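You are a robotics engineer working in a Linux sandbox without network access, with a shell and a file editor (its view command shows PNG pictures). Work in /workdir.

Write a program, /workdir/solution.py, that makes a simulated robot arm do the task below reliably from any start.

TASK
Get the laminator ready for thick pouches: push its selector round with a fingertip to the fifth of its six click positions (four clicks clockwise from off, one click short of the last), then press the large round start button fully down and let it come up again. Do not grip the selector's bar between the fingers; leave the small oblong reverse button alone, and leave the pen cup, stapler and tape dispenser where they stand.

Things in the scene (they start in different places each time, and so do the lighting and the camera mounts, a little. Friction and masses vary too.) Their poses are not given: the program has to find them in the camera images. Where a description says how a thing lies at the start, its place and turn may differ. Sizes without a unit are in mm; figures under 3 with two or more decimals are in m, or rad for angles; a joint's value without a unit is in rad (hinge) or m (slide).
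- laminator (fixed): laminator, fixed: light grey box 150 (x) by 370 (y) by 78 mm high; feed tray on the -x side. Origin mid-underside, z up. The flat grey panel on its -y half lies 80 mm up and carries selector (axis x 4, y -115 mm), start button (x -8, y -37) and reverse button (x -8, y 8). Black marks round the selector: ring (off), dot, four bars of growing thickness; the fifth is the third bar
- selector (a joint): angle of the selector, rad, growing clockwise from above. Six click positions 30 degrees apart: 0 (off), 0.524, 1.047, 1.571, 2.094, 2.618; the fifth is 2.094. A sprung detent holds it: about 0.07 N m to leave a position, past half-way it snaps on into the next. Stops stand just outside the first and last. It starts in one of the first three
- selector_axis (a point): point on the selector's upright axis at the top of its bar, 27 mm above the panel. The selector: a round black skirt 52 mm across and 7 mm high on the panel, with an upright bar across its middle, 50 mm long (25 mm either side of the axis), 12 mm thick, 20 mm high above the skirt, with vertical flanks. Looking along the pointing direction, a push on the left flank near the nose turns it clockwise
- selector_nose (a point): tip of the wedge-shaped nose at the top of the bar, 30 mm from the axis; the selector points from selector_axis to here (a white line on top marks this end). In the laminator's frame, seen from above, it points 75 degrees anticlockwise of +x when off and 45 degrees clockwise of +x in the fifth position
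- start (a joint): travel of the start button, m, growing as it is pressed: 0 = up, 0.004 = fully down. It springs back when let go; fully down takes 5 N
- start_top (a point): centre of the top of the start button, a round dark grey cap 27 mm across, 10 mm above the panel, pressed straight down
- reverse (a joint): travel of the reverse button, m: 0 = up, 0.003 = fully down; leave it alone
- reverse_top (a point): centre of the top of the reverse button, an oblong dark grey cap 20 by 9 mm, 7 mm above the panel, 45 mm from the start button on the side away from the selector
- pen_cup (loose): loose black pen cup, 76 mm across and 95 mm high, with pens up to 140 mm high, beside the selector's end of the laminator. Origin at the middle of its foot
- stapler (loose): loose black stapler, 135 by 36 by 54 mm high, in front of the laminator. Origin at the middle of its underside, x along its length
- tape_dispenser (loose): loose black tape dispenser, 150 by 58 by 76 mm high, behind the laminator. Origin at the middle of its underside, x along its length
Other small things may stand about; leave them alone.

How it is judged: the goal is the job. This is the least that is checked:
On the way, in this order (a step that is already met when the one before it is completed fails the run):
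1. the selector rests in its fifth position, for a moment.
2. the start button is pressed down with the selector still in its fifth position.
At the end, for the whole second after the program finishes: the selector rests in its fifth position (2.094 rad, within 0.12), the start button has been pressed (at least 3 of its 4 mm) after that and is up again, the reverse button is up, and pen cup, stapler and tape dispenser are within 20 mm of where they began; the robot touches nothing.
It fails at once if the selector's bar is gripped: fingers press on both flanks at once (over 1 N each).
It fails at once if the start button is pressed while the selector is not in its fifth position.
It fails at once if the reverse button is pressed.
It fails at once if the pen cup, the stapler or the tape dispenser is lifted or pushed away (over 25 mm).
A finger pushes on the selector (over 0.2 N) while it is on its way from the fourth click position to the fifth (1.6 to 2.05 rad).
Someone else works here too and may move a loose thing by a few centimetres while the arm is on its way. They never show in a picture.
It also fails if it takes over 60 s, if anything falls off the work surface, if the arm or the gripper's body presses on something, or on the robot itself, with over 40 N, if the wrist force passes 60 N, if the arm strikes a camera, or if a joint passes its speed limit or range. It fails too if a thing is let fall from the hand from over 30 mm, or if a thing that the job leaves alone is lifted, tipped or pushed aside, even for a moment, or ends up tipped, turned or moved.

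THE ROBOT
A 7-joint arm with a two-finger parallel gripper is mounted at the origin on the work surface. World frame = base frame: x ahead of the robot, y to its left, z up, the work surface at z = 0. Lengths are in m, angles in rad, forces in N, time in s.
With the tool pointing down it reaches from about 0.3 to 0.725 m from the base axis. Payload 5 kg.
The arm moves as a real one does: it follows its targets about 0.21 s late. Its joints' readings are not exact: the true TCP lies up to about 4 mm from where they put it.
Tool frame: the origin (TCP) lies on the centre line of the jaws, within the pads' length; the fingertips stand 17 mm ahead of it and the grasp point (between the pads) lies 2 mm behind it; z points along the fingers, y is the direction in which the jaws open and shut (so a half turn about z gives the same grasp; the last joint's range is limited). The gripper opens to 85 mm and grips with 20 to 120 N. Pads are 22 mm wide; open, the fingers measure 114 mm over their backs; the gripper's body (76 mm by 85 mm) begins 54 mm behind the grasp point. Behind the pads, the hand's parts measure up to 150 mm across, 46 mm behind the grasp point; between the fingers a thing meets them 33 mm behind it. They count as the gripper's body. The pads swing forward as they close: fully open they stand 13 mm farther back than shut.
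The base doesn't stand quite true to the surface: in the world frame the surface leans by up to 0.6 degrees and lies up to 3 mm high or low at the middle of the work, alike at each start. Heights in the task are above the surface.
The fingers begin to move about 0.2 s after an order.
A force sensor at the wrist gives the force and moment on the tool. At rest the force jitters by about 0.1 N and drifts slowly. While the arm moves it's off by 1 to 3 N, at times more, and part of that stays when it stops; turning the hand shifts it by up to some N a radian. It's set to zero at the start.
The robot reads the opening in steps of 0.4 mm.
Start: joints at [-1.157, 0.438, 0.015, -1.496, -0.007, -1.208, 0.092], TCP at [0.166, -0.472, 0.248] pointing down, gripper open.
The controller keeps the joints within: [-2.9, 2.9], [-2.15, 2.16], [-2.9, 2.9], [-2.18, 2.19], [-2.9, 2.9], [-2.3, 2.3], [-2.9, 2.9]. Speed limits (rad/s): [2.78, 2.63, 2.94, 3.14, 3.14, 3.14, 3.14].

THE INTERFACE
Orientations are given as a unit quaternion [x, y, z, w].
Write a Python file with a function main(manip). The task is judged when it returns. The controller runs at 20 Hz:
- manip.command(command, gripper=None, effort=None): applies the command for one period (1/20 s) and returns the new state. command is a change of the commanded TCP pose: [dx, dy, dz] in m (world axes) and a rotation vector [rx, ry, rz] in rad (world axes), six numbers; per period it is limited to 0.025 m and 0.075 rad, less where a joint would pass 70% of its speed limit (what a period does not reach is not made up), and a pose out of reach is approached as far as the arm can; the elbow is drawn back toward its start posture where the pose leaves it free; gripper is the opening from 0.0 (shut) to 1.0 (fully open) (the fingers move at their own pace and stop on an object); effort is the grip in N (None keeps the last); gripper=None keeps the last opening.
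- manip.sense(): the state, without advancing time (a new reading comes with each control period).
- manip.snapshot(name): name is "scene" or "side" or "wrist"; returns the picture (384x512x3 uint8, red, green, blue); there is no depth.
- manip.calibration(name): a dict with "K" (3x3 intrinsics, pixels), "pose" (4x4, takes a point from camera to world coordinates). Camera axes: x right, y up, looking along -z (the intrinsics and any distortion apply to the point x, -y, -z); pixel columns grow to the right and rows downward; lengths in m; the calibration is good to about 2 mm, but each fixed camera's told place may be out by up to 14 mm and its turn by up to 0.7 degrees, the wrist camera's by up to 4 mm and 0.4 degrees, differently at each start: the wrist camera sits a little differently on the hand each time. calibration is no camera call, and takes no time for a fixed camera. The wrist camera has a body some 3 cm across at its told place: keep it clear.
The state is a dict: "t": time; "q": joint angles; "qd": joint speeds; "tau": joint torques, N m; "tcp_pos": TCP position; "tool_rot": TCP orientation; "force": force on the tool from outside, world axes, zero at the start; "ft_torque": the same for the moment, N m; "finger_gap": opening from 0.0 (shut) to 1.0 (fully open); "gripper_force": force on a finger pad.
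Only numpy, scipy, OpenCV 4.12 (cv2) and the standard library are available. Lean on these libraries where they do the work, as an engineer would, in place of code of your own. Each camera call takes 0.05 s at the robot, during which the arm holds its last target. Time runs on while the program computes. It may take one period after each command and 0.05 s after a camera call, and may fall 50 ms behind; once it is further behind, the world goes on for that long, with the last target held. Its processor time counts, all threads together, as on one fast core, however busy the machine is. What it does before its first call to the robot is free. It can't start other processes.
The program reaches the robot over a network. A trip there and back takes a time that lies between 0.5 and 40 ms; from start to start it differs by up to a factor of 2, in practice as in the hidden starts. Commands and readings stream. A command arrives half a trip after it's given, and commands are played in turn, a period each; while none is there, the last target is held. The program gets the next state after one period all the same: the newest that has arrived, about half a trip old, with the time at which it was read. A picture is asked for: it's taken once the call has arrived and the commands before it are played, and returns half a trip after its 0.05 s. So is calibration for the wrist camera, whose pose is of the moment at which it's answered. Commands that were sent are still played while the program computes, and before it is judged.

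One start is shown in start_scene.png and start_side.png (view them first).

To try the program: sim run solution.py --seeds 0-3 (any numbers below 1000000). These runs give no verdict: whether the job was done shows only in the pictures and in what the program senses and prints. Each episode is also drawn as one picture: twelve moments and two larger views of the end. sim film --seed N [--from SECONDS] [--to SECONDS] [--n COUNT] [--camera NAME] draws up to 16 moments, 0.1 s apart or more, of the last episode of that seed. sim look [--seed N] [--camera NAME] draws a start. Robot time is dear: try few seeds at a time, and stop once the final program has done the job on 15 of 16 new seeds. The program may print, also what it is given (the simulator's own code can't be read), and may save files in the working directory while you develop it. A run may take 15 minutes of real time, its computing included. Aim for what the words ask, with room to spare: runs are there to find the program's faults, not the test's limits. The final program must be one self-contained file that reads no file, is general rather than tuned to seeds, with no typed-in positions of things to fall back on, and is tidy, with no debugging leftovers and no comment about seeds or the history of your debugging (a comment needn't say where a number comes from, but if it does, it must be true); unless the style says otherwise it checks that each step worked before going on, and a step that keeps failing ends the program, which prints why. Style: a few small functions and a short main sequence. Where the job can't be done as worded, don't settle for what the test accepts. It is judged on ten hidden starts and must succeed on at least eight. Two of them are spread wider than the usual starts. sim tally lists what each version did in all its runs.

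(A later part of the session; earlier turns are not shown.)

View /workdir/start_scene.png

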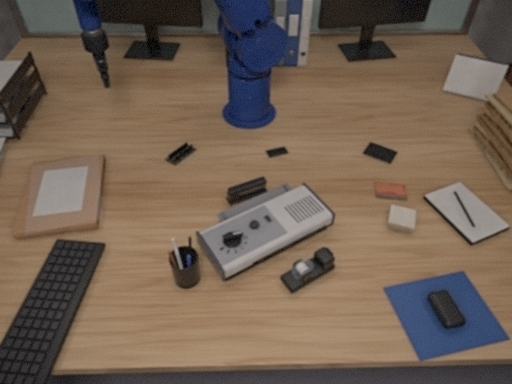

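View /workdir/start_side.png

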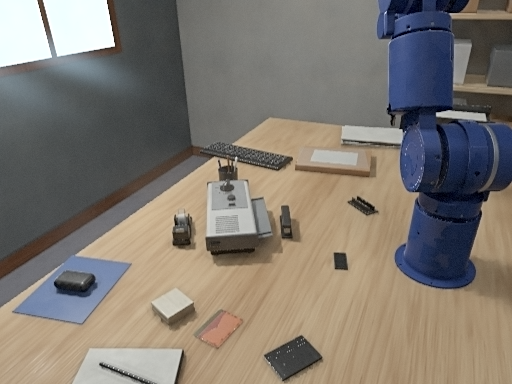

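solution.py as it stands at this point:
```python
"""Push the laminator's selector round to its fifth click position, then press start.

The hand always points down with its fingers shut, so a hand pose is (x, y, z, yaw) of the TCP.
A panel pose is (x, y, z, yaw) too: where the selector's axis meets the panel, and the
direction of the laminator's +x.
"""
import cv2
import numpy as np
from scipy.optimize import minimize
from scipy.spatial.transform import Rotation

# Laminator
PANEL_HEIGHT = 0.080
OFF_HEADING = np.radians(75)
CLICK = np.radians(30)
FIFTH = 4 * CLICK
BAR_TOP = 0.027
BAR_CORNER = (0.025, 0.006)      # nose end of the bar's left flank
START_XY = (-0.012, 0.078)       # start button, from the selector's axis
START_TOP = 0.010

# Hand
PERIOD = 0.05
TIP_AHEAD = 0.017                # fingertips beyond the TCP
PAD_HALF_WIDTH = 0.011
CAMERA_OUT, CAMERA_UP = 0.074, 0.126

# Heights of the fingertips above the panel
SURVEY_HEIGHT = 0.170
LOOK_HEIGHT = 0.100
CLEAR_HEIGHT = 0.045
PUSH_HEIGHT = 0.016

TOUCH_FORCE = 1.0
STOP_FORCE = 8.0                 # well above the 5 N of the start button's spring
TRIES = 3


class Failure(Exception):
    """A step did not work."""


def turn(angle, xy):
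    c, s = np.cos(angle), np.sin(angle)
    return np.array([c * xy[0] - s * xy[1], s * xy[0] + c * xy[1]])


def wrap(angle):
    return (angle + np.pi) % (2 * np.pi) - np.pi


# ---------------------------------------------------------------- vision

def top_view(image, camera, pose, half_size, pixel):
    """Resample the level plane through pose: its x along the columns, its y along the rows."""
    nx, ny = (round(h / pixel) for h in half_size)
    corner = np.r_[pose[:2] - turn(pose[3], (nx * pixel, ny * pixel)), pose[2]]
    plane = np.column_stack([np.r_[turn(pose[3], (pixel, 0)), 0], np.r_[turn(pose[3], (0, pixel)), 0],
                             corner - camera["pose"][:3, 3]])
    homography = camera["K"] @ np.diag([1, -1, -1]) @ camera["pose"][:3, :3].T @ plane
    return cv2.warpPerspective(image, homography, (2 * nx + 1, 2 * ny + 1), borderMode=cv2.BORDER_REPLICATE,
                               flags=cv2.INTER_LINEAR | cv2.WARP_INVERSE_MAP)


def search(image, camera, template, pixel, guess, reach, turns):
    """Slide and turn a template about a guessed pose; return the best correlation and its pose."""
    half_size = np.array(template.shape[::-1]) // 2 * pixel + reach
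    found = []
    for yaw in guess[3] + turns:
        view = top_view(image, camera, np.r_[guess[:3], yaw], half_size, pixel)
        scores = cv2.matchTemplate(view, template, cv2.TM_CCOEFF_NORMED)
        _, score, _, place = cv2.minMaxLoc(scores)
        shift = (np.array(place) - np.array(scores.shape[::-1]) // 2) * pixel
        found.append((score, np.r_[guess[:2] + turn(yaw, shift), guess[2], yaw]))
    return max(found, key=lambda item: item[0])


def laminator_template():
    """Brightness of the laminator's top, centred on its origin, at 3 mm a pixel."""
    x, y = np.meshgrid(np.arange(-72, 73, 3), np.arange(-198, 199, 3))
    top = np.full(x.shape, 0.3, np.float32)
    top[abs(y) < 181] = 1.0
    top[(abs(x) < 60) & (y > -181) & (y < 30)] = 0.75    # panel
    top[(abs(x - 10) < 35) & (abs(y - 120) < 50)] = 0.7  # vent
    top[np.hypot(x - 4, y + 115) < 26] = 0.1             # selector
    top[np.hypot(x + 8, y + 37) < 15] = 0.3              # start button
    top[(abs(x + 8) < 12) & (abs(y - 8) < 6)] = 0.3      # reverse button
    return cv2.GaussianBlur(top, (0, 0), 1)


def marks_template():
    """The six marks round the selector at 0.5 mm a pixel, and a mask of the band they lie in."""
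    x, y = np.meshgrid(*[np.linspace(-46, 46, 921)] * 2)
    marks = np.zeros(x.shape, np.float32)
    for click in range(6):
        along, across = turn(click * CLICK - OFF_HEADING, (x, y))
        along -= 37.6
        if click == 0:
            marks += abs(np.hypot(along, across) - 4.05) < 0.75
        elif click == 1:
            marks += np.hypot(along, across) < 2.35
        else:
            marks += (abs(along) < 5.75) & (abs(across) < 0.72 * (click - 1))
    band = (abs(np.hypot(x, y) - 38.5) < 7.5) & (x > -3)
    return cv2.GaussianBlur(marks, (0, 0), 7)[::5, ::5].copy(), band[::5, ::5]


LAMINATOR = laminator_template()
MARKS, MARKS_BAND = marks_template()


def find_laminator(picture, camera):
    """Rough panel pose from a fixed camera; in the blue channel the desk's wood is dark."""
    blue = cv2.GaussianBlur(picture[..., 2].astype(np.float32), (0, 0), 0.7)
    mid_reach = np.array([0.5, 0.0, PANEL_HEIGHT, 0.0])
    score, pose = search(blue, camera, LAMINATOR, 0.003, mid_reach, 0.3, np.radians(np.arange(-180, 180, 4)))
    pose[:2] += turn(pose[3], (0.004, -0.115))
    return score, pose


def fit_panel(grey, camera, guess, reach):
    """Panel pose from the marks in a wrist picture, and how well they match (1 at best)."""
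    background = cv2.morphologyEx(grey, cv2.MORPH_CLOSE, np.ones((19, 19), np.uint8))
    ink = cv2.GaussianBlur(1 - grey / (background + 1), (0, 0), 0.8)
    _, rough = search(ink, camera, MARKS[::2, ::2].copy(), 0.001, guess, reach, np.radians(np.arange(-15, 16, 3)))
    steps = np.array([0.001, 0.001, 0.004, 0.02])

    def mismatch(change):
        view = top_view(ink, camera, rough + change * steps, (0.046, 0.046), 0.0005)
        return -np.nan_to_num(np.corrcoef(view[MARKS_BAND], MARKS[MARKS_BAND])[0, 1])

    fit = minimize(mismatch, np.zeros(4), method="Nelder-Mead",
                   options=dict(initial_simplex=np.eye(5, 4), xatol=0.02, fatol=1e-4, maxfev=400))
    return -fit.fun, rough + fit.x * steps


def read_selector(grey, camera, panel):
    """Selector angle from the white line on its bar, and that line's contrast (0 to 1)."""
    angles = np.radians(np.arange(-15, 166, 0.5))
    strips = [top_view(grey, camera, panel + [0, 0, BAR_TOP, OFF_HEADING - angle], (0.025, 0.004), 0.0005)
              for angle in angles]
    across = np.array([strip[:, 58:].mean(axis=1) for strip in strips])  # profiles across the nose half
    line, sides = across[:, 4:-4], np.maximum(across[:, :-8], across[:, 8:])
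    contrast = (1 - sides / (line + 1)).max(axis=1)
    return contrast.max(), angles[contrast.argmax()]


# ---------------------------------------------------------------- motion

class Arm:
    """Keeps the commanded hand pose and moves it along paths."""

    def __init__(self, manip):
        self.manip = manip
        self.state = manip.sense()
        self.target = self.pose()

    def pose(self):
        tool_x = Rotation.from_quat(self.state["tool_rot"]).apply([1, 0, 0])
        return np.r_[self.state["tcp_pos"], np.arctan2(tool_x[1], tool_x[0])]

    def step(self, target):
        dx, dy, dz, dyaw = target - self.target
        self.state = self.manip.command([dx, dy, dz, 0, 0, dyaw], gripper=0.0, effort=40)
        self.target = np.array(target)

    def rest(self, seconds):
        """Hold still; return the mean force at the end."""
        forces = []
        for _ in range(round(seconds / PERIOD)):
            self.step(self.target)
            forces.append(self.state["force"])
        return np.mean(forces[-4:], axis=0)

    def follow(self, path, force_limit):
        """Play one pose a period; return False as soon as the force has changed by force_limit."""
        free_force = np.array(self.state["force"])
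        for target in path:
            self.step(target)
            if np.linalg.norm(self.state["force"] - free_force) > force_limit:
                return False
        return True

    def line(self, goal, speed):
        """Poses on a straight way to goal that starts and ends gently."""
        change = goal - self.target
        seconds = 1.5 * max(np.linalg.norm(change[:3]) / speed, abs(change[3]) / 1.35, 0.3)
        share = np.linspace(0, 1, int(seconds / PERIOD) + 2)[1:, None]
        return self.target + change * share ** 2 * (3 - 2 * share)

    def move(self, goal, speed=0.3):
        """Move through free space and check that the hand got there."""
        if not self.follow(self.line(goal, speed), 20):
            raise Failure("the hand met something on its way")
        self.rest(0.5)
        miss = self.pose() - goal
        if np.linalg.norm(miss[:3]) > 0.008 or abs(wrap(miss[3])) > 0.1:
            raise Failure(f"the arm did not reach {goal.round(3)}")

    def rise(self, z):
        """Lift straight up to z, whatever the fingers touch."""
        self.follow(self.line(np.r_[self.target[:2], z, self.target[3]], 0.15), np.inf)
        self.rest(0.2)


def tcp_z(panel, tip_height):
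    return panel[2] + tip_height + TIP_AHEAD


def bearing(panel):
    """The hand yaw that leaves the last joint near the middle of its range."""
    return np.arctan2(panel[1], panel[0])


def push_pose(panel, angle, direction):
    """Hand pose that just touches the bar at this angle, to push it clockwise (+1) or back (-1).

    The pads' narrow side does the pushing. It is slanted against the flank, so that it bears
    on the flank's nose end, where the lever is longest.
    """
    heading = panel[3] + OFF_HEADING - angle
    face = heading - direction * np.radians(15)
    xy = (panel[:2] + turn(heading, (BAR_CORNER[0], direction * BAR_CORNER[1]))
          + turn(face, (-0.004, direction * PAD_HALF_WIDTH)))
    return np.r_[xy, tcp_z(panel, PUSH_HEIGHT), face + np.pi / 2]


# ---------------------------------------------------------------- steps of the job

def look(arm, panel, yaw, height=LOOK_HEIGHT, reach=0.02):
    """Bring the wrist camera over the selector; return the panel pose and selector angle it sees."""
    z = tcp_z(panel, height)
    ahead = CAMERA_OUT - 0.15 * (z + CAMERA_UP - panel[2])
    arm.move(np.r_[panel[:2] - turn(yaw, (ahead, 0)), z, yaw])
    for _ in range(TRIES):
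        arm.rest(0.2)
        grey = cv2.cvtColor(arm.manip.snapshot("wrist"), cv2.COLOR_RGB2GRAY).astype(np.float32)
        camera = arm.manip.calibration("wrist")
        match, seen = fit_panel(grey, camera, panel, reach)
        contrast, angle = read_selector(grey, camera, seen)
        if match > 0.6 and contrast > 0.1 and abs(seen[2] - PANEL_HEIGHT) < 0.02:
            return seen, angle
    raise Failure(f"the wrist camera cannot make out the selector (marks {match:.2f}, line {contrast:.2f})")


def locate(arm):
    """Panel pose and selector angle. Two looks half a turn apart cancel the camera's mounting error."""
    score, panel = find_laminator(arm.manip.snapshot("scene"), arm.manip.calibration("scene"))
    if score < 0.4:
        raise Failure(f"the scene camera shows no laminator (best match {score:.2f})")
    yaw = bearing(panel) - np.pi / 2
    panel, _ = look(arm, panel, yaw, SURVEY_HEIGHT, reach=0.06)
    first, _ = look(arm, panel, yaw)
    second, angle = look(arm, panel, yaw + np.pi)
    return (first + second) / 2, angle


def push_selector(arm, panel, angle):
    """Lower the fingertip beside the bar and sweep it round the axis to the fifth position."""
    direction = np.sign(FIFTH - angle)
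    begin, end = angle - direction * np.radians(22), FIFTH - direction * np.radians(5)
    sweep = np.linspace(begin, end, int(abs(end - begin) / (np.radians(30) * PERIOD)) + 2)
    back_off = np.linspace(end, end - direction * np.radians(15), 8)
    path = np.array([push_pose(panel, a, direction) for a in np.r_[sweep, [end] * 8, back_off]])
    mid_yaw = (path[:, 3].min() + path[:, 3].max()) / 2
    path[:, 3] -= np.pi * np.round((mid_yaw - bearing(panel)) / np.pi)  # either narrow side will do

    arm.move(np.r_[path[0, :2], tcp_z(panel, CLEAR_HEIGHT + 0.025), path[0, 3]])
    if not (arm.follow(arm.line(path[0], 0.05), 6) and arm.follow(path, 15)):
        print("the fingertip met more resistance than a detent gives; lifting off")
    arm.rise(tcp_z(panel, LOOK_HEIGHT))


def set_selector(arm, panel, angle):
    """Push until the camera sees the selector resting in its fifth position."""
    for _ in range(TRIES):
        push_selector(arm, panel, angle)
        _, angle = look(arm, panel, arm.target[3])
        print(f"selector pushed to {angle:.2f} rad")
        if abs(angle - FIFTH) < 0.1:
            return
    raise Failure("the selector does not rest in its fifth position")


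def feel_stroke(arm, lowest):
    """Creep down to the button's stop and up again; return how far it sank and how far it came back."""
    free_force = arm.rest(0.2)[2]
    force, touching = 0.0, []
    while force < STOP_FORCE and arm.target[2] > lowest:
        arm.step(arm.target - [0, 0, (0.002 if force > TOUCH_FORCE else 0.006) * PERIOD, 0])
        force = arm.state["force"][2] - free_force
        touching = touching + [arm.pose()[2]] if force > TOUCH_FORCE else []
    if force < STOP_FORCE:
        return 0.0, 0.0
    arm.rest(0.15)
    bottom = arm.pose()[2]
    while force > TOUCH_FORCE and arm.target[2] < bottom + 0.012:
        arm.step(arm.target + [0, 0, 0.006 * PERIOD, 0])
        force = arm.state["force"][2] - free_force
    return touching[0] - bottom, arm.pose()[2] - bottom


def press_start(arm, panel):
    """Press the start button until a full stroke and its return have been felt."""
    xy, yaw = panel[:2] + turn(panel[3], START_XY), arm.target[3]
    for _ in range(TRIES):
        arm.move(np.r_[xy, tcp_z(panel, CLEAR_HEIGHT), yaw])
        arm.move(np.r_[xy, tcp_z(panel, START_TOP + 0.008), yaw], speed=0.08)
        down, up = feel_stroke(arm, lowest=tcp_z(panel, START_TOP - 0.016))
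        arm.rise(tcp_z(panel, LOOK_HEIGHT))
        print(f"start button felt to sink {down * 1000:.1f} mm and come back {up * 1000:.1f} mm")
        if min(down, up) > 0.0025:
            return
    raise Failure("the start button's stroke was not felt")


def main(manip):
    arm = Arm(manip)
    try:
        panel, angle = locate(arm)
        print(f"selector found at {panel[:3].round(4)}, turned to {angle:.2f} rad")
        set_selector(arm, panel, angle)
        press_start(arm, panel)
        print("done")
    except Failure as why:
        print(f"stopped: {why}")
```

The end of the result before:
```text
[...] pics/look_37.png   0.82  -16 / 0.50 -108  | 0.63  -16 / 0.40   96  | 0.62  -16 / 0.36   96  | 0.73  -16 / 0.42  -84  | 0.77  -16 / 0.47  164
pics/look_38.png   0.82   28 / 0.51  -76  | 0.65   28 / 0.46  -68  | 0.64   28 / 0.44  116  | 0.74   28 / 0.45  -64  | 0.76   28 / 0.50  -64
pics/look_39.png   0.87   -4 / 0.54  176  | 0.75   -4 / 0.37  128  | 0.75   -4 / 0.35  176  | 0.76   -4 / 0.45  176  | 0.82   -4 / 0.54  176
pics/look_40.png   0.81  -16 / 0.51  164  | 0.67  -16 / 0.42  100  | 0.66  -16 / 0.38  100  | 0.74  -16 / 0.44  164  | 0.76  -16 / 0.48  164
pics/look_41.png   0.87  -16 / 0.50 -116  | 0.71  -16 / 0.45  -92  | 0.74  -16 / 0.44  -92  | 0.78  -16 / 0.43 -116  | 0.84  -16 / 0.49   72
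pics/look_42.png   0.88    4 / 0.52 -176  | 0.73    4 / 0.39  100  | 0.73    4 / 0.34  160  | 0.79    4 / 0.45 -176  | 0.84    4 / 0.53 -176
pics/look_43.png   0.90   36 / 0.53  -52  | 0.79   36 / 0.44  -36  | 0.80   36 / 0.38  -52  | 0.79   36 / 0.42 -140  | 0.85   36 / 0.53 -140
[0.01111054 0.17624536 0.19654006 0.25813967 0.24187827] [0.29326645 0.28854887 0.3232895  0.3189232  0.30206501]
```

```bash
cd /workdir; python3 - <<'E'
s=open('solution.py').read()
s=s.replace('''def laminator_template():
    """Brightness of the laminator's top, centred on its origin, at 3 mm a pixel."""''','''def local_contrast(image, size):
    """Detail relative to its surroundings, so that glare and shade count for little."""
    detail = image - cv2.GaussianBlur(image, (0, 0), size, borderType=cv2.BORDER_REPLICATE)
    return detail / np.sqrt(cv2.GaussianBlur(detail ** 2, (0, 0), 2 * size) + 0.05 ** 2)


def laminator_template():
    """The laminator's top, centred on its origin, at 3 mm a pixel."""''')
s=s.replace("return cv2.GaussianBlur(top, (0, 0), 1)","return local_contrast(cv2.GaussianBlur(top, (0, 0), 1), 9)")
a=s.index('    """Rough panel pose');b=s.index("    pose[:2] += turn(pose[3], (0.004")
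s=s[:a]+'''    """How well the laminator matches in a fixed camera's picture (1 at best), and a rough panel pose."""
    red, _, blue = cv2.split(cv2.GaussianBlur(picture.astype(np.float32), (0, 0), 0.7))
    pale = local_contrast(np.log(np.maximum(blue - red / 2, 0) + 10), 8)  # the desk's wood comes out dark
    mid_reach = np.array([0.5, 0.0, PANEL_HEIGHT, 0.0])
    score, pose = search(pale, camera, LAMINATOR, 0.003, mid_reach, 0.33, np.radians(np.arange(-180, 180, 4)))
'''+s[b:]
s=s.replace("score < 0.4","score < 0.5").replace('"""Panel pose from the marks in a wrist picture, and how well they match (1 at best)."""','"""How well the marks match in a wrist picture (1 at best), and the panel pose they give."""').replace('''"""Selector angle from the white line on its bar, and that line's contrast (0 to 1)."""''','''"""Contrast of the white line on the bar (1 at best), and the selector angle it gives."""''')
open('solution.py','w').write(s)
E
cat solution.py wrap.txt > dev.py; sim run dev.py --seeds 10,11,21,35
```

```text
seed 10: ran (31.92 s, 0.59 s of it while the program computed)
  peaks (forces smoothed over 0.04 s; joint_speed as a share of its limit): {'wrist_N': 11.7, 'joint_speed': 0.43}
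  printed:
      scene 0.78 [ 698.5 -158.5   80.     4. ]
      fit 0.94 [ 692.7 -165.1   77.9    3.4] line 0.46 0.035
      fit 0.92 [ 691.8 -164.9   76.     3.4] line 0.55 0.009
      fit 0.99 [ 687.1 -169.4   75.9    3.7] line 0.56 -0.017
    selector found at [ 0.6894 -0.1671  0.076 ], turned to -0.02 rad
      fit 0.97 [ 692.8 -166.3   76.7    3.6] line 0.57 2.094
    selector pushed to 2.09 rad
      height error -1.3
    start button felt to sink 4.0 mm and come back 5.2 mm
    done
    logs/1370025.pkl
seed 11: ran (28.1 s, 0.55 s of it while the program computed)
  peaks (forces smoothed over 0.04 s; joint_speed as a share of its limit): {'wrist_N': 16.19, 'joint_speed': 0.44}
  printed:
      scene 0.76 [417.7 -35.5  80.  -28. ]
      fit 0.82 [418.9 -16.2  79.  -28.9] line 0.48 1.065
      fit 0.93 [418.1 -17.4  77.4 -28.8] line 0.56 1.056
      fit 0.90 [424.1 -25.   78.5 -28.8] line 0.59 1.047
    selector found at [ 0.4211 -0.0212  0.0779], turned to 1.05 rad
      fit 0.93 [419.3 -25.4  79.2 -28.9] line 0.56 2.121
    selector pushed to 2.12 rad
      height error -1.4
    start button felt to sink 4.1 mm and come back 5.4 mm
    done
    logs/1360244.pkl
seed 21: ran (31.03 s, 0.62 s of it while the program computed)
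  peaks (forces smoothed over 0.04 s; joint_speed as a share of its limit): {'wrist_N': 18.28, 'joint_speed': 0.42}
  printed:
      scene 0.78 [563.8 -23.5  80.  -40. ]
      fit 0.97 [560.3 -20.   79.8 -41.6] line 0.49 0.262
      fit 0.97 [560.2 -20.8  79.3 -41.7] line 0.60 0.262
      fit 0.96 [563.6 -18.5  80.  -41.6] line 0.55 0.253
    selector found at [ 0.5619 -0.0197  0.0797], turned to 0.25 rad
      fit 0.96 [563.4 -21.3  80.4 -41.7] line 0.57 2.103
    selector pushed to 2.10 rad
      height error -4.3
    start button felt to sink 4.0 mm and come back 4.8 mm
    done
    logs/1365692.pkl
seed 35: ran (30.51 s, 0.38 s of it while the program computed)
  peaks (forces smoothed over 0.04 s; joint_speed as a share of its limit): {'wrist_N': 16.93, 'joint_speed': 0.43}
  printed:
      scene 0.69 [ 475.1 -102.    80.     4. ]
      fit 0.92 [476.3 -86.2  78.6   6.5] line 0.46 0.035
      fit 0.92 [475.6 -85.8  76.8   6.5] line 0.54 0.009
      fit 0.98 [477.1 -91.6  75.9   6.7] line 0.56 -0.017
    selector found at [ 0.4763 -0.0887  0.0763], turned to -0.02 rad
      fit 0.94 [477.2 -86.5  76.8   6.6] line 0.53 2.103
    selector pushed to 2.10 rad
      height error 0.0
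    start button felt to sink 4.2 mm and come back 4.6 mm
    done
    logs/1385291.pkl
seed 10 drawn, picture: /workdir/pics/film_7_10.png
seed 11 drawn, picture: /workdir/pics/film_7_11.png
seed 21 drawn, picture: /workdir/pics/film_7_21.png
seed 35 drawn, picture: /workdir/pics/film_7_35.png
4 run
```

```bash
cd /workdir; cat > pv.py <<'E'
import pickle,sys,cv2,numpy as np
O=[]
for f in sys.argv[1:]:
    log,pics,cals=pickle.load(open(f,'rb'))
    W=[p[1][...,::-1] for p in pics if p[0]=='wrist'];O.append(np.hstack(W[:3]+W[-1:]))
cv2.imwrite('m.png',np.vstack(O))
E
python3 pv.py logs/1365692.pkl logs/1360244.pkl logs/1370025.pkl
cat > tr2.py <<'E'
import pickle,sys,numpy as np
from scipy.spatial.transform import Rotation as R
np.set_printoptions(precision=2,suppress=True,linewidth=170)
log,pics,cals=pickle.load(open(sys.argv[1],'rb'))
p0=log[0][1]['tcp_pos']
for i,(c,s) in enumerate(log):
    if float(sys.argv[2])<s['t']<float(sys.argv[3]) and i%int(sys.argv[4])==0: print('%.2f'%s['t'],((p0+c[:3])*1000).round(0),'r=%.0f'%(1000*np.hypot(*s['tcp_pos'][:2])),((s['tcp_pos']-p0-c[:3])*1000).round(1),s['force'].round(1),s['q'])
E
python3 tr2.py logs/1370025.pkl 2 24 8; python3 tr2.py logs/1365692.pkl 12 21 3
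```

View /workdir/m.png

```text
2.33 [ 546. -232.  261.] r=559 [-56.2 -37.5   2.9] [ 0.6 -0.2  0.1] [-0.49  0.53  0.11 -1.29 -0.06 -1.31  1.19]
2.73 [ 630. -179.  264.] r=620 [-46.3 -31.1   4. ] [ 0.4  0.3 -1.1] [-0.36  0.67  0.18 -1.03 -0.11 -1.44  1.46]
3.13 [ 687. -143.  266.] r=678 [-28.7 -19.9   5.4] [-0.  -1.  -0.5] [-0.27  0.84  0.28 -0.69 -0.21 -1.62  1.64]
3.53 [ 705. -132.  267.] r=715 [-2.8 -6.3  6.5] [ 0.1 -0.4  0. ] [-0.21  1.02  0.5  -0.3  -0.45 -1.84  1.71]
3.93 [ 705. -132.  267.] r=716 [-0.2  3.3 -0.6] [0.3 0.1 0.3] [-0.25  1.01  0.7  -0.33 -0.61 -1.87  1.76]
4.58 [ 704. -131.  248.] r=718 [ 1.7 -1.2 18.8] [-0.8 -1.   0.5] [-0.28  0.99  0.75 -0.39 -0.64 -1.85  1.78]
4.97 [ 701. -129.  195.] r=715 [ 2.6 -0.6 19.9] [-0.1  0.4 -0.7] [-0.31  0.95  0.6  -0.65 -0.48 -1.62  1.83]
5.38 [ 701. -129.  195.] r=714 [ 0.6 -3.2  3.8] [ 0.2  0.1 -0.1] [-0.3   0.95  0.54 -0.7  -0.43 -1.56  1.83]
5.98 [ 701. -129.  195.] r=713 [0.  0.7 0.3] [-0.   0.4  0.1] [-0.29  0.96  0.5  -0.69 -0.4  -1.56  1.82]
6.38 [ 700. -134.  195.] r=713 [1.  4.3 0.6] [ 0.1 -0.1 -0.2] [-0.29  0.96  0.5  -0.69 -0.4  -1.56  1.71]
6.78 [ 698. -143.  195.] r=713 [ 2.4  6.5 -0.5] [ 0.1 -0.2  0.4] [-0.3   0.96  0.51 -0.69 -0.41 -1.56  1.42]
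7.18 [ 695. -154.  195.] r=712 [ 1.4  8.3 -5.4] [ 0.  -0.3 -1. ] [-0.33  0.96  0.55 -0.71 -0.44 -1.56  0.99]
7.58 [ 692. -167.  195.] r=712 [ 1.6  8.8 -5.1] [-0.2  0.5 -0. ] [-0.37  0.95  0.59 -0.73 -0.47 -1.56  0.48]
7.98 [ 690. -179.  195.] r=712 [ 2.2  8.6 -5.2] [ 0.2 -1.5  0.2] [-0.41  0.94  0.64 -0.75 -0.5  -1.56 -0.05]
8.38 [ 687. -190.  195.] r=714 [ 2.9  7.6 -5.3] [0.1 0.3 0. ] [-0.44  0.94  0.67 -0.76 -0.52 -1.56 -0.56]
8.78 [ 685. -198.  195.] r=715 [ 3.3  5.9 -5.1] [ 0.4 -0.5 -1. ] [-0.46  0.94  0.69 -0.77 -0.53 -1.56 -0.99]
9.18 [ 684. -202.  195.] r=715 [ 3.3  6.4 -5. ] [ 0.9 -0.3 -0.2] [-0.46  0.94  0.68 -0.77 -0.53 -1.56 -1.27]
9.58 [ 684. -202.  195.] r=715 [ 1.1 -0.5 -1.4] [ 0.2 -0.3 -0.2] [-0.45  0.94  0.64 -0.75 -0.5  -1.56 -1.38]
9.98 [ 684. -202.  195.] r=714 [ 0.7 -0.5  2.9] [ 0.4 -0.2 -0.2] [-0.43  0.94  0.6  -0.72 -0.47 -1.56 -1.4 ]
10.60 [ 682. -193.  190.] r=710 [-0.5 -6.7  4.3] [ 0.3 -0.9 -0.5] [-0.41  0.95  0.54 -0.71 -0.43 -1.56 -1.35]
11.00 [ 676. -174.  179.] r=703 [  1.6 -11.9   1.8] [ 0.7  0.7 -1.3] [-0.36  0.95  0.43 -0.75 -0.34 -1.51 -1.  ]
11.40 [ 670. -156.  168.] r=692 [  1.5 -11.1   2. ] [ 0.2 -0.2  0.2] [-0.29  0.94  0.3  -0.8  -0.24 -1.44 -0.51]
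11.80 [ 667. -147.  163.] r=684 [-0.7 -4.4 -1.7] [ 0.4 -0.2 -0. ] [-0.24  0.93  0.21 -0.84 -0.17 -1.39 -0.12]
12.20 [ 667. -147.  163.] r=683 [-0.8 -0.8 -1. ] [ 0.5 -0.9  0.2] [-0.23  0.92  0.19 -0.86 -0.16 -1.38 -0.02]
12.60 [ 667. -147.  158.] r=683 [-0.1  0.8  4.5] [ 0.  -0.4  0.1] [-0.23  0.92  0.2  -0.86 -0.16 -1.37 -0.02]
13.00 [ 667. -147.  142.] r=685 [ 1.2 -0.5 14.7] [ 0.3 -0.4  0.1] [-0.24  0.92  0.2  -0.88 -0.17 -1.35 -0.01]
13.40 [ 667. -147.  123.] r=684 [ 0.4  0.7 11.1] [-0.1 -0.3  0.1] [-0.24  0.94  0.2  -0.91 -0.17 -1.31 -0.01]
13.80 [ 667. -147.  110.] r=684 [0.7 1.7 6.6] [ 0.1 -0.7 -0.2] [-0.24  0.96  0.2  -0.93 -0.17 -1.27 -0.01]
14.20 [ 669. -145.  109.] r=683 [-2.5 -3.   0.8] [ 0.2 -0.3  0.2] [-0.24  0.96  0.2  -0.94 -0.17 -1.26  0.01]
14.60 [ 674. -141.  109.] r=687 [-3.6 -8.7 -1.4] [ 0.5 -0.5 -0.4] [-0.23  0.98  0.17 -0.91 -0.16 -1.26  0.18]
15.00 [ 680. -139.  109.] r=691 [-4.4 -8.  -1.6] [-3.4  0.   0.6] [-0.21  1.    0.15 -0.88 -0.14 -1.27  0.38]
15.40 [ 686. -138.  109.] r=697 [-4.1 -7.3 -1.5] [-0.3 -0.1 -0. ] [-0.2   1.02  0.14 -0.84 -0.13 -1.29  0.58]
15.80 [ 692. -137.  109.] r=703 [-4.6 -6.5 -1.6] [-3.   1.   1.5] [-0.19  1.04  0.13 -0.79 -0.12 -1.32  0.79]
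16.20 [ 698. -139.  109.] r=709 [-4.  -6.  -1.6] [ 0.3 -0.4 -0.1] [-0.19  1.06  0.13 -0.74 -0.12 -1.34  0.99]
16.60 [ 704. -141.  109.] r=715 [-4.3 -5.5 -1.5] [-1.1  3.9  1.2] [-0.19  1.08  0.13 -0.7  -0.12 -1.36  1.2 ]
17.00 [ 709. -145.  109.] r=721 [-4.3 -5.4 -1.2] [ 0.3  0.4 -0.8] [-0.19  1.11  0.13 -0.65 -0.13 -1.39  1.4 ]
17.40 [ 713. -149.  109.] r=726 [-3.  -1.9 -1. ] [ 0.2 -0.3  0.7] [-0.19  1.13  0.14 -0.6  -0.14 -1.42  1.6 ]
17.80 [ 716. -154.  109.] r=731 [-2.3 -0.6 -1.1] [-1.   2.9  1. ] [-0.19  1.15  0.15 -0.56 -0.15 -1.44  1.8 ]
18.20 [ 718. -160.  109.] r=735 [-1.5 -0.4 -1.1] [ 0.3  0.2 -0.2] [-0.2   1.16  0.17 -0.52 -0.16 -1.46  2.  ]
18.60 [ 719. -166.  109.] r=738 [-0.7 -0.5 -1.1] [ 0.   0.5 -0.8] [-0.21  1.17  0.18 -0.49 -0.17 -1.48  2.2 ]
19.00 [ 719. -167.  109.] r=739 [-0.3 -2.3 -1.3] [1.4 0.1 0.1] [-0.22  1.18  0.2  -0.48 -0.19 -1.49  2.34]
19.40 [ 718. -161.  109.] r=737 [-0.7 -5.9 -3. ] [ 0.5 -0.   0.5] [-0.22  1.17  0.23 -0.49 -0.22 -1.49  2.29]
19.80 [ 718. -159.  140.] r=735 [ -0.7  -0.8 -27. ] [ 0.6 -0.1 -0.1] [-0.23  1.15  0.27 -0.53 -0.25 -1.49  2.13]
20.20 [ 718. -159.  190.] r=736 [  0.2  -1.6 -24.8] [ 0.2 -0.2 -0.3] [-0.23  1.13  0.34 -0.41 -0.31 -1.63  2.11]
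20.60 [ 717. -157.  193.] r=737 [ 2.1 -1.9  0.7] [-0.   0.1 -0. ] [-0.23  1.13  0.44 -0.31 -0.4  -1.73  2.11]
21.00 [ 712. -137.  193.] r=727 [ 0.3 -9.2 -2. ] [0.3 0.2 0.2] [-0.24  1.07  0.42 -0.44 -0.37 -1.67  2.14]
21.40 [ 712. -137.  193.] r=725 [-0.3 -1.  -0.6] [ 0.1  0.  -0.3] [-0.23  1.05  0.4  -0.5  -0.34 -1.63  2.16]
21.98 [ 702. -125.  179.] r=725 [ 10.4 -11.9  14.3] [-0.4 -0.7  0.5] [-0.23  1.04  0.4  -0.51 -0.34 -1.63  2.17]
22.38 [673. -90. 138.] r=691 [ 10.6 -12.6  14.9] [-0.7  0.9  0. ] [-0.2   0.93  0.28 -0.86 -0.23 -1.37  2.23]
22.78 [673. -90. 138.] r=680 [ 1.1 -1.   1.2] [ 0.2 -0.2  0. ] [-0.18  0.91  0.25 -0.95 -0.2  -1.3   2.24]
23.18 [673. -90. 116.] r=680 [ 1.8 -0.5 19.5] [0.2 0.1 0.6] [-0.17  0.91  0.24 -0.96 -0.2  -1.28  2.24]
23.58 [673. -90. 111.] r=678 [-0.4 -0.3  1.1] [ 0.2  0.1 -0.2] [-0.17  0.94  0.23 -0.98 -0.2  -1.24  2.24]
23.98 [673. -90. 111.] r=679 [ 0.1 -0.3  1. ] [ 0.3  0.2 -0. ] [-0.17  0.94  0.23 -0.98 -0.19 -1.24  2.24]
12.09 [569.   9. 136.] r=571 [ 2.3 -0.2 12.6] [-0.3 -0.2  0.6] [-0.08  0.63  0.27 -1.48 -0.18 -1.05 -1.79]
12.24 [569.   9. 129.] r=571 [ 2.3 -0.2 12.6] [-0.2  0.   0.6] [-0.07  0.64  0.26 -1.48 -0.18 -1.04 -1.79]
12.39 [569.   9. 123.] r=569 [ 0.7 -0.3 10.9] [ 0.  -0.5  0.2] [-0.06  0.65  0.24 -1.49 -0.17 -1.02 -1.8 ]
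12.54 [569.   9. 117.] r=569 [ 0.4 -0.3  9.2] [-0.4 -0.1  0.1] [-0.05  0.66  0.23 -1.49 -0.17 -1.01 -1.8 ]
12.69 [569.   9. 114.] r=569 [ 0.2 -0.3  6.9] [-0.7  0.1 -0.1] [-0.05  0.67  0.22 -1.49 -0.16 -0.99 -1.81]
12.84 [569.   9. 113.] r=569 [ 0.1 -0.3  3.8] [ 0.  -0.3  0.2] [-0.04  0.68  0.21 -1.49 -0.16 -0.99 -1.81]
12.99 [570.   9. 113.] r=568 [-2.1  0.1  1.2] [-0.4 -0.5  0.3] [-0.03  0.69  0.2  -1.49 -0.15 -0.98 -1.81]
13.14 [572.   8. 113.] r=566 [-6.2  0.7 -0.9] [-0.7  0.  -0.1] [-0.03  0.69  0.19 -1.49 -0.14 -0.98 -1.79]
13.29 [574.   7. 113.] r=571 [-3.8  0.8 -0.4] [-0.5 -0.4  0.4] [-0.01  0.7   0.17 -1.47 -0.13 -0.98 -1.74]
13.44 [576.   6. 113.] r=574 [-2.3  1.4 -0.7] [-0.6  0.1 -0. ] [-0.    0.71  0.15 -1.46 -0.11 -0.98 -1.68]
13.59 [578.   5. 113.] r=577 [-1.9  1.8 -0.7] [-0.5 -0.4  0.4] [ 0.01  0.72  0.13 -1.44 -0.1  -0.98 -1.62]
13.74 [580.   4. 113.] r=579 [-1.7  2.  -0.7] [-0.7 -0.5  0.1] [ 0.02  0.73  0.11 -1.42 -0.08 -0.99 -1.55]
13.89 [582.   2. 113.] r=581 [-1.6  2.2 -0.7] [-0.5  0.5 -0.1] [ 0.03  0.73  0.09 -1.41 -0.07 -0.99 -1.49]
14.04 [584.   1. 113.] r=582 [-1.4  2.4 -0.7] [-0.   0.3 -0.6] [ 0.04  0.74  0.07 -1.4  -0.06 -1.   -1.42]
14.19 [585.  -1. 113.] r=584 [-1.1  2.5 -0.7] [ 0.7 -0.3 -0. ] [ 0.04  0.75  0.06 -1.38 -0.05 -1.   -1.36]
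14.34 [587.  -3. 113.] r=586 [-0.9  2.7 -0.7] [-0.4  0.1 -0.1] [ 0.05  0.76  0.04 -1.37 -0.03 -1.01 -1.29]
14.49 [588.  -5. 113.] r=587 [-0.8  3.2 -0.8] [-1.   3.2  0.9] [ 0.05  0.76  0.03 -1.36 -0.02 -1.01 -1.22]
14.64 [589.  -7. 113.] r=588 [-0.5  3.6 -0.8] [-1.1  2.4  0.6] [ 0.06  0.77  0.02 -1.35 -0.01 -1.02 -1.16]
14.79 [590.  -9. 113.] r=590 [-0.2  3.5 -0.8] [-0.8  1.5  0.5] [ 0.06  0.78  0.   -1.34 -0.   -1.02 -1.09]
14.94 [591. -11. 113.] r=591 [ 0.1  3.3 -0.7] [-0.5  1.1  0.4] [ 0.06  0.78 -0.01 -1.33  0.01 -1.02 -1.02]
15.09 [591. -14. 113.] r=592 [ 0.4  3.1 -0.7] [-0.5  0.4  0.2] [ 0.07  0.79 -0.02 -1.32  0.02 -1.03 -0.95]
15.24 [591. -16. 113.] r=592 [ 0.6  3.2 -0.8] [-0.5  0.3  0.1] [ 0.07  0.79 -0.03 -1.32  0.02 -1.03 -0.88]
15.39 [592. -18. 113.] r=593 [ 0.9  3.2 -0.8] [-0.5 -0.4  0.1] [ 0.07  0.8  -0.04 -1.31  0.03 -1.03 -0.82]
15.54 [592. -21. 113.] r=593 [ 1.4  3.9 -0.8] [0.9 3.  0.2] [ 0.07  0.8  -0.05 -1.3   0.04 -1.03 -0.75]
15.69 [591. -23. 113.] r=594 [ 1.8  3.9 -0.8] [1.4 2.2 0.6] [ 0.07  0.8  -0.06 -1.3   0.05 -1.03 -0.68]
15.84 [591. -25. 113.] r=594 [ 2.   3.5 -0.7] [0.7 1.4 0.8] [ 0.07  0.81 -0.07 -1.3   0.06 -1.03 -0.61]
15.99 [591. -28. 113.] r=593 [ 2.1  3.1 -0.7] [-0.6  0.2 -0.4] [ 0.07  0.81 -0.08 -1.29  0.06 -1.04 -0.54]
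16.14 [590. -30. 113.] r=593 [ 2.3  2.9 -0.8] [-0.   0.1 -0.1] [ 0.07  0.81 -0.08 -1.29  0.07 -1.04 -0.47]
16.29 [589. -32. 113.] r=592 [ 2.6  2.9 -0.8] [ 0.2  0.2 -0.8] [ 0.07  0.81 -0.09 -1.29  0.08 -1.04 -0.4 ]
16.44 [588. -34. 113.] r=592 [ 2.8  2.8 -0.7] [ 1.6  1.7 -0.5] [ 0.07  0.81 -0.1  -1.29  0.08 -1.04 -0.33]
16.59 [587. -36. 113.] r=591 [ 3.2  3.  -0.5] [ 2.7  0.6 -2.2] [ 0.07  0.81 -0.11 -1.29  0.09 -1.04 -0.26]
16.74 [585. -38. 113.] r=590 [ 3.8  2.9 -0.2] [ 1.1  0.6 -1.3] [ 0.07  0.81 -0.11 -1.29  0.1  -1.04 -0.19]
16.89 [584. -40. 113.] r=590 [4.6 2.7 0.5] [ 0.6  0.3 -1. ] [ 0.08  0.81 -0.12 -1.29  0.1  -1.04 -0.12]
17.04 [583. -41. 113.] r=589 [5.1 1.9 1.1] [1.1 0.5 0.1] [ 0.08  0.81 -0.13 -1.29  0.11 -1.04 -0.05]
17.19 [583. -41. 113.] r=588 [3.4 0.3 0.8] [ 0.7 -0.1  0.4] [ 0.08  0.81 -0.13 -1.29  0.11 -1.04  0.01]
17.34 [583. -41. 113.] r=584 [-0.1  0.1 -1.1] [-0.   0.5 -0.2] [ 0.08  0.81 -0.13 -1.3   0.11 -1.04  0.04]
17.49 [584. -40. 113.] r=583 [-2.1 -1.2 -2.5] [ 3.1 -2.7  1.2] [ 0.07  0.81 -0.12 -1.31  0.1  -1.04  0.05]
17.64 [586. -37. 113.] r=584 [-3.4 -3.  -1.2] [-0.2 -0.   0.1] [ 0.06  0.8  -0.1  -1.31  0.08 -1.03  0.04]
17.79 [588. -35. 113.] r=586 [-3.3 -4.2  0. ] [-0.6 -0.4  0.2] [ 0.05  0.8  -0.07 -1.32  0.06 -1.03 -0.02]
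17.94 [588. -35. 120.] r=587 [-1.4 -1.3 -7. ] [-0.3 -0.3  0. ] [ 0.03  0.79 -0.04 -1.32  0.03 -1.03 -0.09]
18.09 [588. -35. 137.] r=590 [  1.3  -0.  -20.9] [ 1.  -0.  -0.2] [ 0.02  0.78 -0.02 -1.32  0.02 -1.03 -0.12]
18.24 [588. -35. 158.] r=586 [ -3.1  -0.8 -31.6] [-1.1  0.  -0.4] [ 0.02  0.76 -0.01 -1.32  0.01 -1.06 -0.13]
18.39 [588. -35. 179.] r=588 [ -0.4  -0.4 -31.1] [-0.4  0.3  0. ] [ 0.02  0.74 -0.   -1.3   0.   -1.11 -0.13]
18.54 [588. -35. 193.] r=589 [  0.7  -0.2 -24. ] [0.6 0.2 0.5] [ 0.01  0.71  0.01 -1.27 -0.   -1.15 -0.13]
18.69 [588. -35. 197.] r=590 [  0.9  -0.3 -10.3] [-0.8  0.3  0.8] [ 0.01  0.69  0.01 -1.25 -0.01 -1.19 -0.13]
18.84 [588. -35. 197.] r=589 [ 0.7 -0.3 -2.3] [ 0.  -0.1  0. ] [ 0.    0.68  0.02 -1.24 -0.01 -1.21 -0.12]
18.99 [571. -32. 197.] r=589 [16.5 -2.7 -0.7] [ 0.1 -0.1 -0.3] [-0.    0.68  0.03 -1.24 -0.02 -1.22 -0.12]
19.14 [541. -28. 197.] r=580 [38.1 -6.9  0.2] [ 0.4 -0.6  0. ] [-0.    0.66  0.03 -1.27 -0.02 -1.21 -0.12]
19.29 [525. -25. 197.] r=557 [31.1 -5.3 -0.4] [-0.3  0.9 -0.2] [ 0.01  0.62  0.02 -1.36 -0.01 -1.17 -0.12]
19.44 [525. -25. 197.] r=535 [ 9.9 -3.1  2.8] [-0.2 -0.5 -0.1] [ 0.03  0.57 -0.   -1.44 -0.   -1.14 -0.12]
19.59 [525. -25. 197.] r=529 [ 4.  -0.9  3. ] [-0.4  0.2  0.4] [ 0.04  0.55 -0.01 -1.46  0.01 -1.12 -0.12]
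19.74 [525. -25. 197.] r=527 [ 1.3 -0.8  0.4] [ 0.5 -0.   0. ] [ 0.04  0.55 -0.01 -1.47  0.01 -1.12 -0.12]
19.89 [525. -25. 197.] r=526 [ 0.2 -0.8 -0.5] [ 0.2  0.1 -0. ] [ 0.04  0.55 -0.01 -1.48  0.01 -1.11 -0.12]
20.25 [526. -24. 196.] r=525 [-1.6 -2.   1.7] [-0.1 -0.   0.1] [ 0.04  0.55 -0.01 -1.48  0.01 -1.11 -0.12]
20.40 [543.  -9. 184.] r=525 [-18.1 -16.8  13.2] [-0.3 -0.4  0.1] [ 0.04  0.55 -0.01 -1.48  0.01 -1.11 -0.11]
20.55 [569.  15. 166.] r=534 [-35.4 -33.7  28.4] [-0.3 -1.2  1.3] [ 0.05  0.56 -0.   -1.46 -0.   -1.11 -0.09]
20.70 [594.  37. 149.] r=558 [-36.4 -35.   30. ] [-0.4 -0.6 -0.5] [ 0.07  0.62  0.02 -1.4  -0.02 -1.11 -0.05]
20.85 [605.  47. 142.] r=583 [-22.1 -22.1  18.5] [ 0.1  0.6 -0.4] [ 0.09  0.69  0.05 -1.33 -0.03 -1.11 -0.  ]
```

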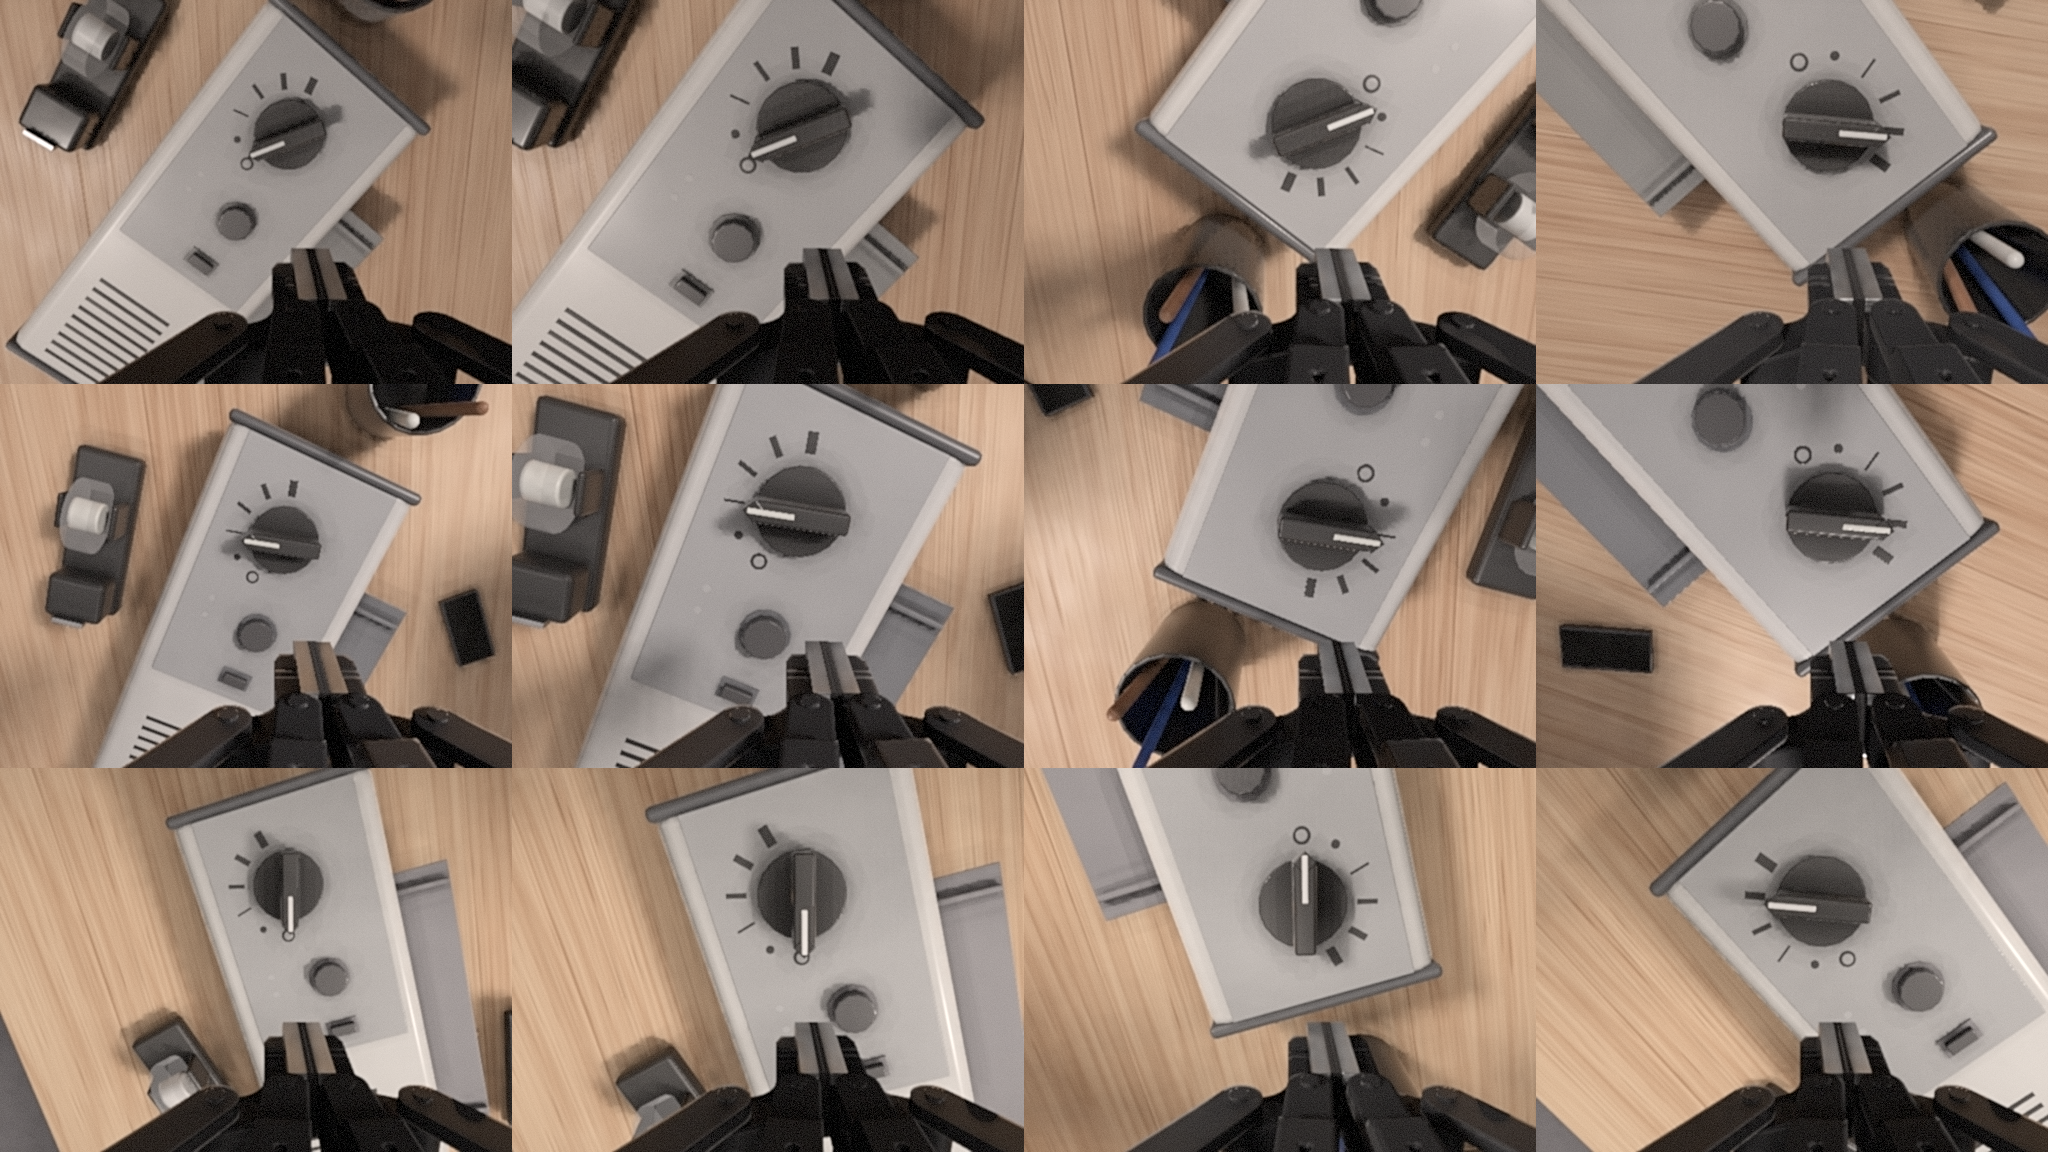

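```bash
cd /workdir; cat > an.py <<'E'
import pickle,sys,numpy as np,cv2,solution as S
from scipy.spatial.transform import Rotation as R
import glob
def analyse(f,plot=None):
    log,pics,cals=pickle.load(open(f,'rb'))
    _,p=S.find_laminator(pics[0][1],cals[0]);P=[]
    for k,reach in((1,.06),(2,.02),(3,.02)):
        _,p=S.fit_panel(cv2.cvtColor(pics[k][1],cv2.COLOR_RGB2GRAY).astype('f4'),cals[k],p,reach);P.append(p)
    p=(P[1]+P[2])/2;rows=[]
    for c,s in log:
        q=s['tcp_pos']
        if q[2]<p[2]+.040 and np.linalg.norm(q[:2]-p[:2])<.05:
            tx=R.from_quat(s['tool_rot']).apply([1,0,0])[:2];d=q[:2]-p[:2]
            n=tx*np.sign(tx@[d[1],-d[0]]) # clockwise push direction
            rc=np.hypot(.025,.006);k=np.clip((d@n+.011)/rc,-1,1)
            a=np.arctan2(n[1],n[0])+np.arccos(k)
            corner=rc*np.array([np.cos(a),np.sin(a)]);along=(corner-d)@[-n[1],n[0]]
            ang=np.degrees(p[3]+S.OFF_HEADING-(a-np.arctan2(6,25)));ang=(ang+90)%180-90 if False else (ang+60)%360-60
            rows.append((s['t'],ang,along*1000,s['gripper_force'],(q[2]-p[2]-.017)*1000))
    return np.array(rows)
if __name__=='__main__':
  for f in sys.argv[1:]:
    r=analyse(f);on=np.where((r[1:,3]>.3)&(r[:-1,3]<=.3))[0]+1
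    c=r[:,3]>.3
    print(f,'max angle %.1f'%r[:,1].max(),'contact onsets',r[on,1].round(0),'corner on face %.1f..%.1f'%(r[c,2].min(),r[c,2].max()),'minz %.1f'%r[:,4].min(),'F %.1f'%r[:,3].max())
E
python3 an.py logs/*.pkl
```

```text
logs/1360244.pkl max angle 117.2 contact onsets [60. 89.] corner on face 2.9..3.5 minz 14.5 F 1.3
logs/1365692.pkl max angle 118.3 contact onsets [ 31.  60.  89. 118.] corner on face 1.8..4.4 minz 13.5 F 1.6
logs/1370025.pkl max angle 120.3 contact onsets [  4.  33.  62.  90. 119.] corner on face 2.5..11.6 minz 13.0 F 1.9
logs/1373144.pkl max angle 124.5 contact onsets [  1.  33.  62.  91. 123.] corner on face 3.0..6.2 minz 12.5 F 1.6
logs/1385291.pkl max angle 121.6 contact onsets [  2.  33.  63.  91. 122.] corner on face 2.2..4.8 minz 13.2 F 1.6
```

```bash
cd /workdir; python3 - <<'E'
s=open('solution.py').read()
def rep(a,b):
    global s
    assert s.count(a)==1,a
    s=s.replace(a,b)
rep("PUSH_HEIGHT = 0.016","PUSH_HEIGHT = 0.015")
rep('''CAMERA_OUT, CAMERA_UP = 0.074, 0.126
''','''CAMERA_OUT, CAMERA_UP = 0.074, 0.126
LOOK_RADIUS, PUSH_RADIUS = 0.69, 0.725   # farthest the TCP goes from the base axis
''')
rep('''    arm.move(np.r_[panel[:2] - turn(yaw, (ahead, 0)), z, yaw])
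''','''    xy = panel[:2] - turn(yaw, (ahead, 0))
    arm.move(np.r_[xy * min(1, LOOK_RADIUS / np.linalg.norm(xy)), z, yaw])
''')
rep('''def look(arm, panel, yaw, height=LOOK_HEIGHT, reach=0.02):
    """Bring the wrist camera over the selector; return the panel pose and selector angle it sees."""
    z = tcp_z(panel, height)
''','''def look(arm, panel, side, height=LOOK_HEIGHT, reach=0.02):
    """View the selector with the camera left (+1) or right (-1) of the hand; return panel pose and angle."""
    z, yaw = tcp_z(panel, height), bearing(panel) + side * np.pi / 2
''')
rep('''    yaw = bearing(panel) - np.pi / 2
    panel, _ = look(arm, panel, yaw, SURVEY_HEIGHT, reach=0.06)
    first, _ = look(arm, panel, yaw)
    second, angle = look(arm, panel, yaw + np.pi)
''','''    panel, _ = look(arm, panel, -1, SURVEY_HEIGHT, reach=0.06)
    first, _ = look(arm, panel, -1)
    second, angle = look(arm, panel, +1)
''')
rep("look(arm, panel, arm.target[3])","look(arm, panel, +1 if arm.target[3] > bearing(panel) else -1)")
a=s.index("def push_selector");b=s.index("def set_selector")
s=s[:a]+'''def push_selector(arm, panel, angle):
    """Lower the fingertip beside the bar and sweep it round the axis to the fifth position."""
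    path = push_path(panel, angle)
    arm.move(np.r_[path[0, :2], tcp_z(panel, CLEAR_HEIGHT), path[0, 3]])
    if not (arm.follow(arm.line(path[0], 0.05), 6) and arm.follow(path, 15)):
        print("the fingertip met more resistance than a detent gives; lifting off")
    arm.rise(tcp_z(panel, LOOK_HEIGHT))


'''+s[b:]
rep('''# ---------------------------------------------------------------- steps''','''def push_path(panel, angle):
    """Hand poses from just behind the bar to just short of the fifth click, and away from the bar again."""
    direction = 1 if angle < FIFTH else -1
    begin, end = angle - direction * np.radians(22), FIFTH - direction * np.radians(5)
    sweep = np.linspace(begin, end, int(abs(end - begin) / (np.radians(30) * PERIOD)) + 2)
    angles = np.r_[sweep, [end] * 8, np.linspace(end, end - direction * np.radians(15), 8)]
    path = np.array([push_pose(panel, a, direction) for a in angles])
    if np.linalg.norm(path[:, :2], axis=1).max() > PUSH_RADIUS:         # the bar's tail is nearer
        path = np.array([push_pose(panel, a + np.pi, direction) for a in angles])
    mid_yaw = (path[:, 3].min() + path[:, 3].max()) / 2
    path[:, 3] -= np.pi * np.round((mid_yaw - bearing(panel)) / np.pi)  # either narrow side will do
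    return path


# ---------------------------------------------------------------- steps''')
rep('''    on the flank's nose end, where''','''    on the flank's outer end, where''')
rep("# nose end of the bar's left flank","# outer end of the bar's left flank")
rep("CLEAR_HEIGHT = 0.045","CLEAR_HEIGHT = 0.070             # above the pens, too")
rep('''20):
            raise''','''20):
            self.rise(self.target[2] + 0.05)
            raise''')
rep("START_TOP + 0.008), yaw], speed=0.08)","START_TOP + 0.008), yaw], speed=0.1)")
open('solution.py','w').write(s)
E
cat solution.py wrap.txt > dev.py
cat dev.py - > dev2.py <<'E'
_pp=push_path;_n=[0]
def push_path(panel,angle):
    global FIFTH
    _n[0]+=1
    if _n[0]==1: FIFTH=5*CLICK
    r=_pp(panel,angle);FIFTH=4*CLICK;return r
E
sim run dev.py --seeds 10; sim run dev2.py --seeds 4
```

```text
seed 10: ran (32.25 s, 0.47 s of it while the program computed)
  peaks (forces smoothed over 0.04 s; joint_speed as a share of its limit): {'wrist_N': 11.8, 'joint_speed': 0.42}
  printed:
      scene 0.78 [ 698.5 -158.5   80.     4. ]
      fit 0.95 [ 692.  -164.9   78.6    3.5] line 0.51 0.009
      fit 0.91 [ 691.6 -165.1   76.7    3.5] line 0.58 0.009
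      fit 0.98 [ 686.8 -169.7   76.5    3.6] line 0.56 0.009
    selector found at [ 0.6892 -0.1674  0.0766], turned to 0.01 rad
      fit 0.97 [ 691.9 -165.    76.3    3.7] line 0.56 2.094
    selector pushed to 2.09 rad
      height error -1.9
    start button felt to sink 4.1 mm and come back 4.7 mm
    done
    logs/1370025.pkl
seed 10 drawn, picture: /workdir/pics/film_8_10.png
1 run
seed 4: ran (39.73 s, 0.52 s of it while the program computed)
  peaks (forces smoothed over 0.04 s; joint_speed as a share of its limit): {'wrist_N': 11.75, 'joint_speed': 0.42}
  printed:
      scene 0.77 [560.8 -52.8  80.  -16. ]
      fit 0.85 [570.1 -50.1  76.5 -17.5] line 0.45 1.065
      fit 0.91 [569.9 -49.9  75.2 -17.5] line 0.54 1.065
      fit 0.91 [571.8 -49.6  75.8 -17.3] line 0.54 1.047
    selector found at [ 0.5709 -0.0497  0.0755], turned to 1.05 rad
      fit 0.90 [571.7 -49.3  76.8 -17.2] line 0.55 2.609
    selector pushed to 2.61 rad
      fit 0.86 [572.1 -49.1  76.  -17.2] line 0.55 2.086
    selector pushed to 2.09 rad
      height error 0.1
    start button felt to sink 4.1 mm and come back 4.7 mm
    done
    logs/1382276.pkl
seed 4 drawn, picture: /workdir/pics/film_9_4.png
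1 run
```

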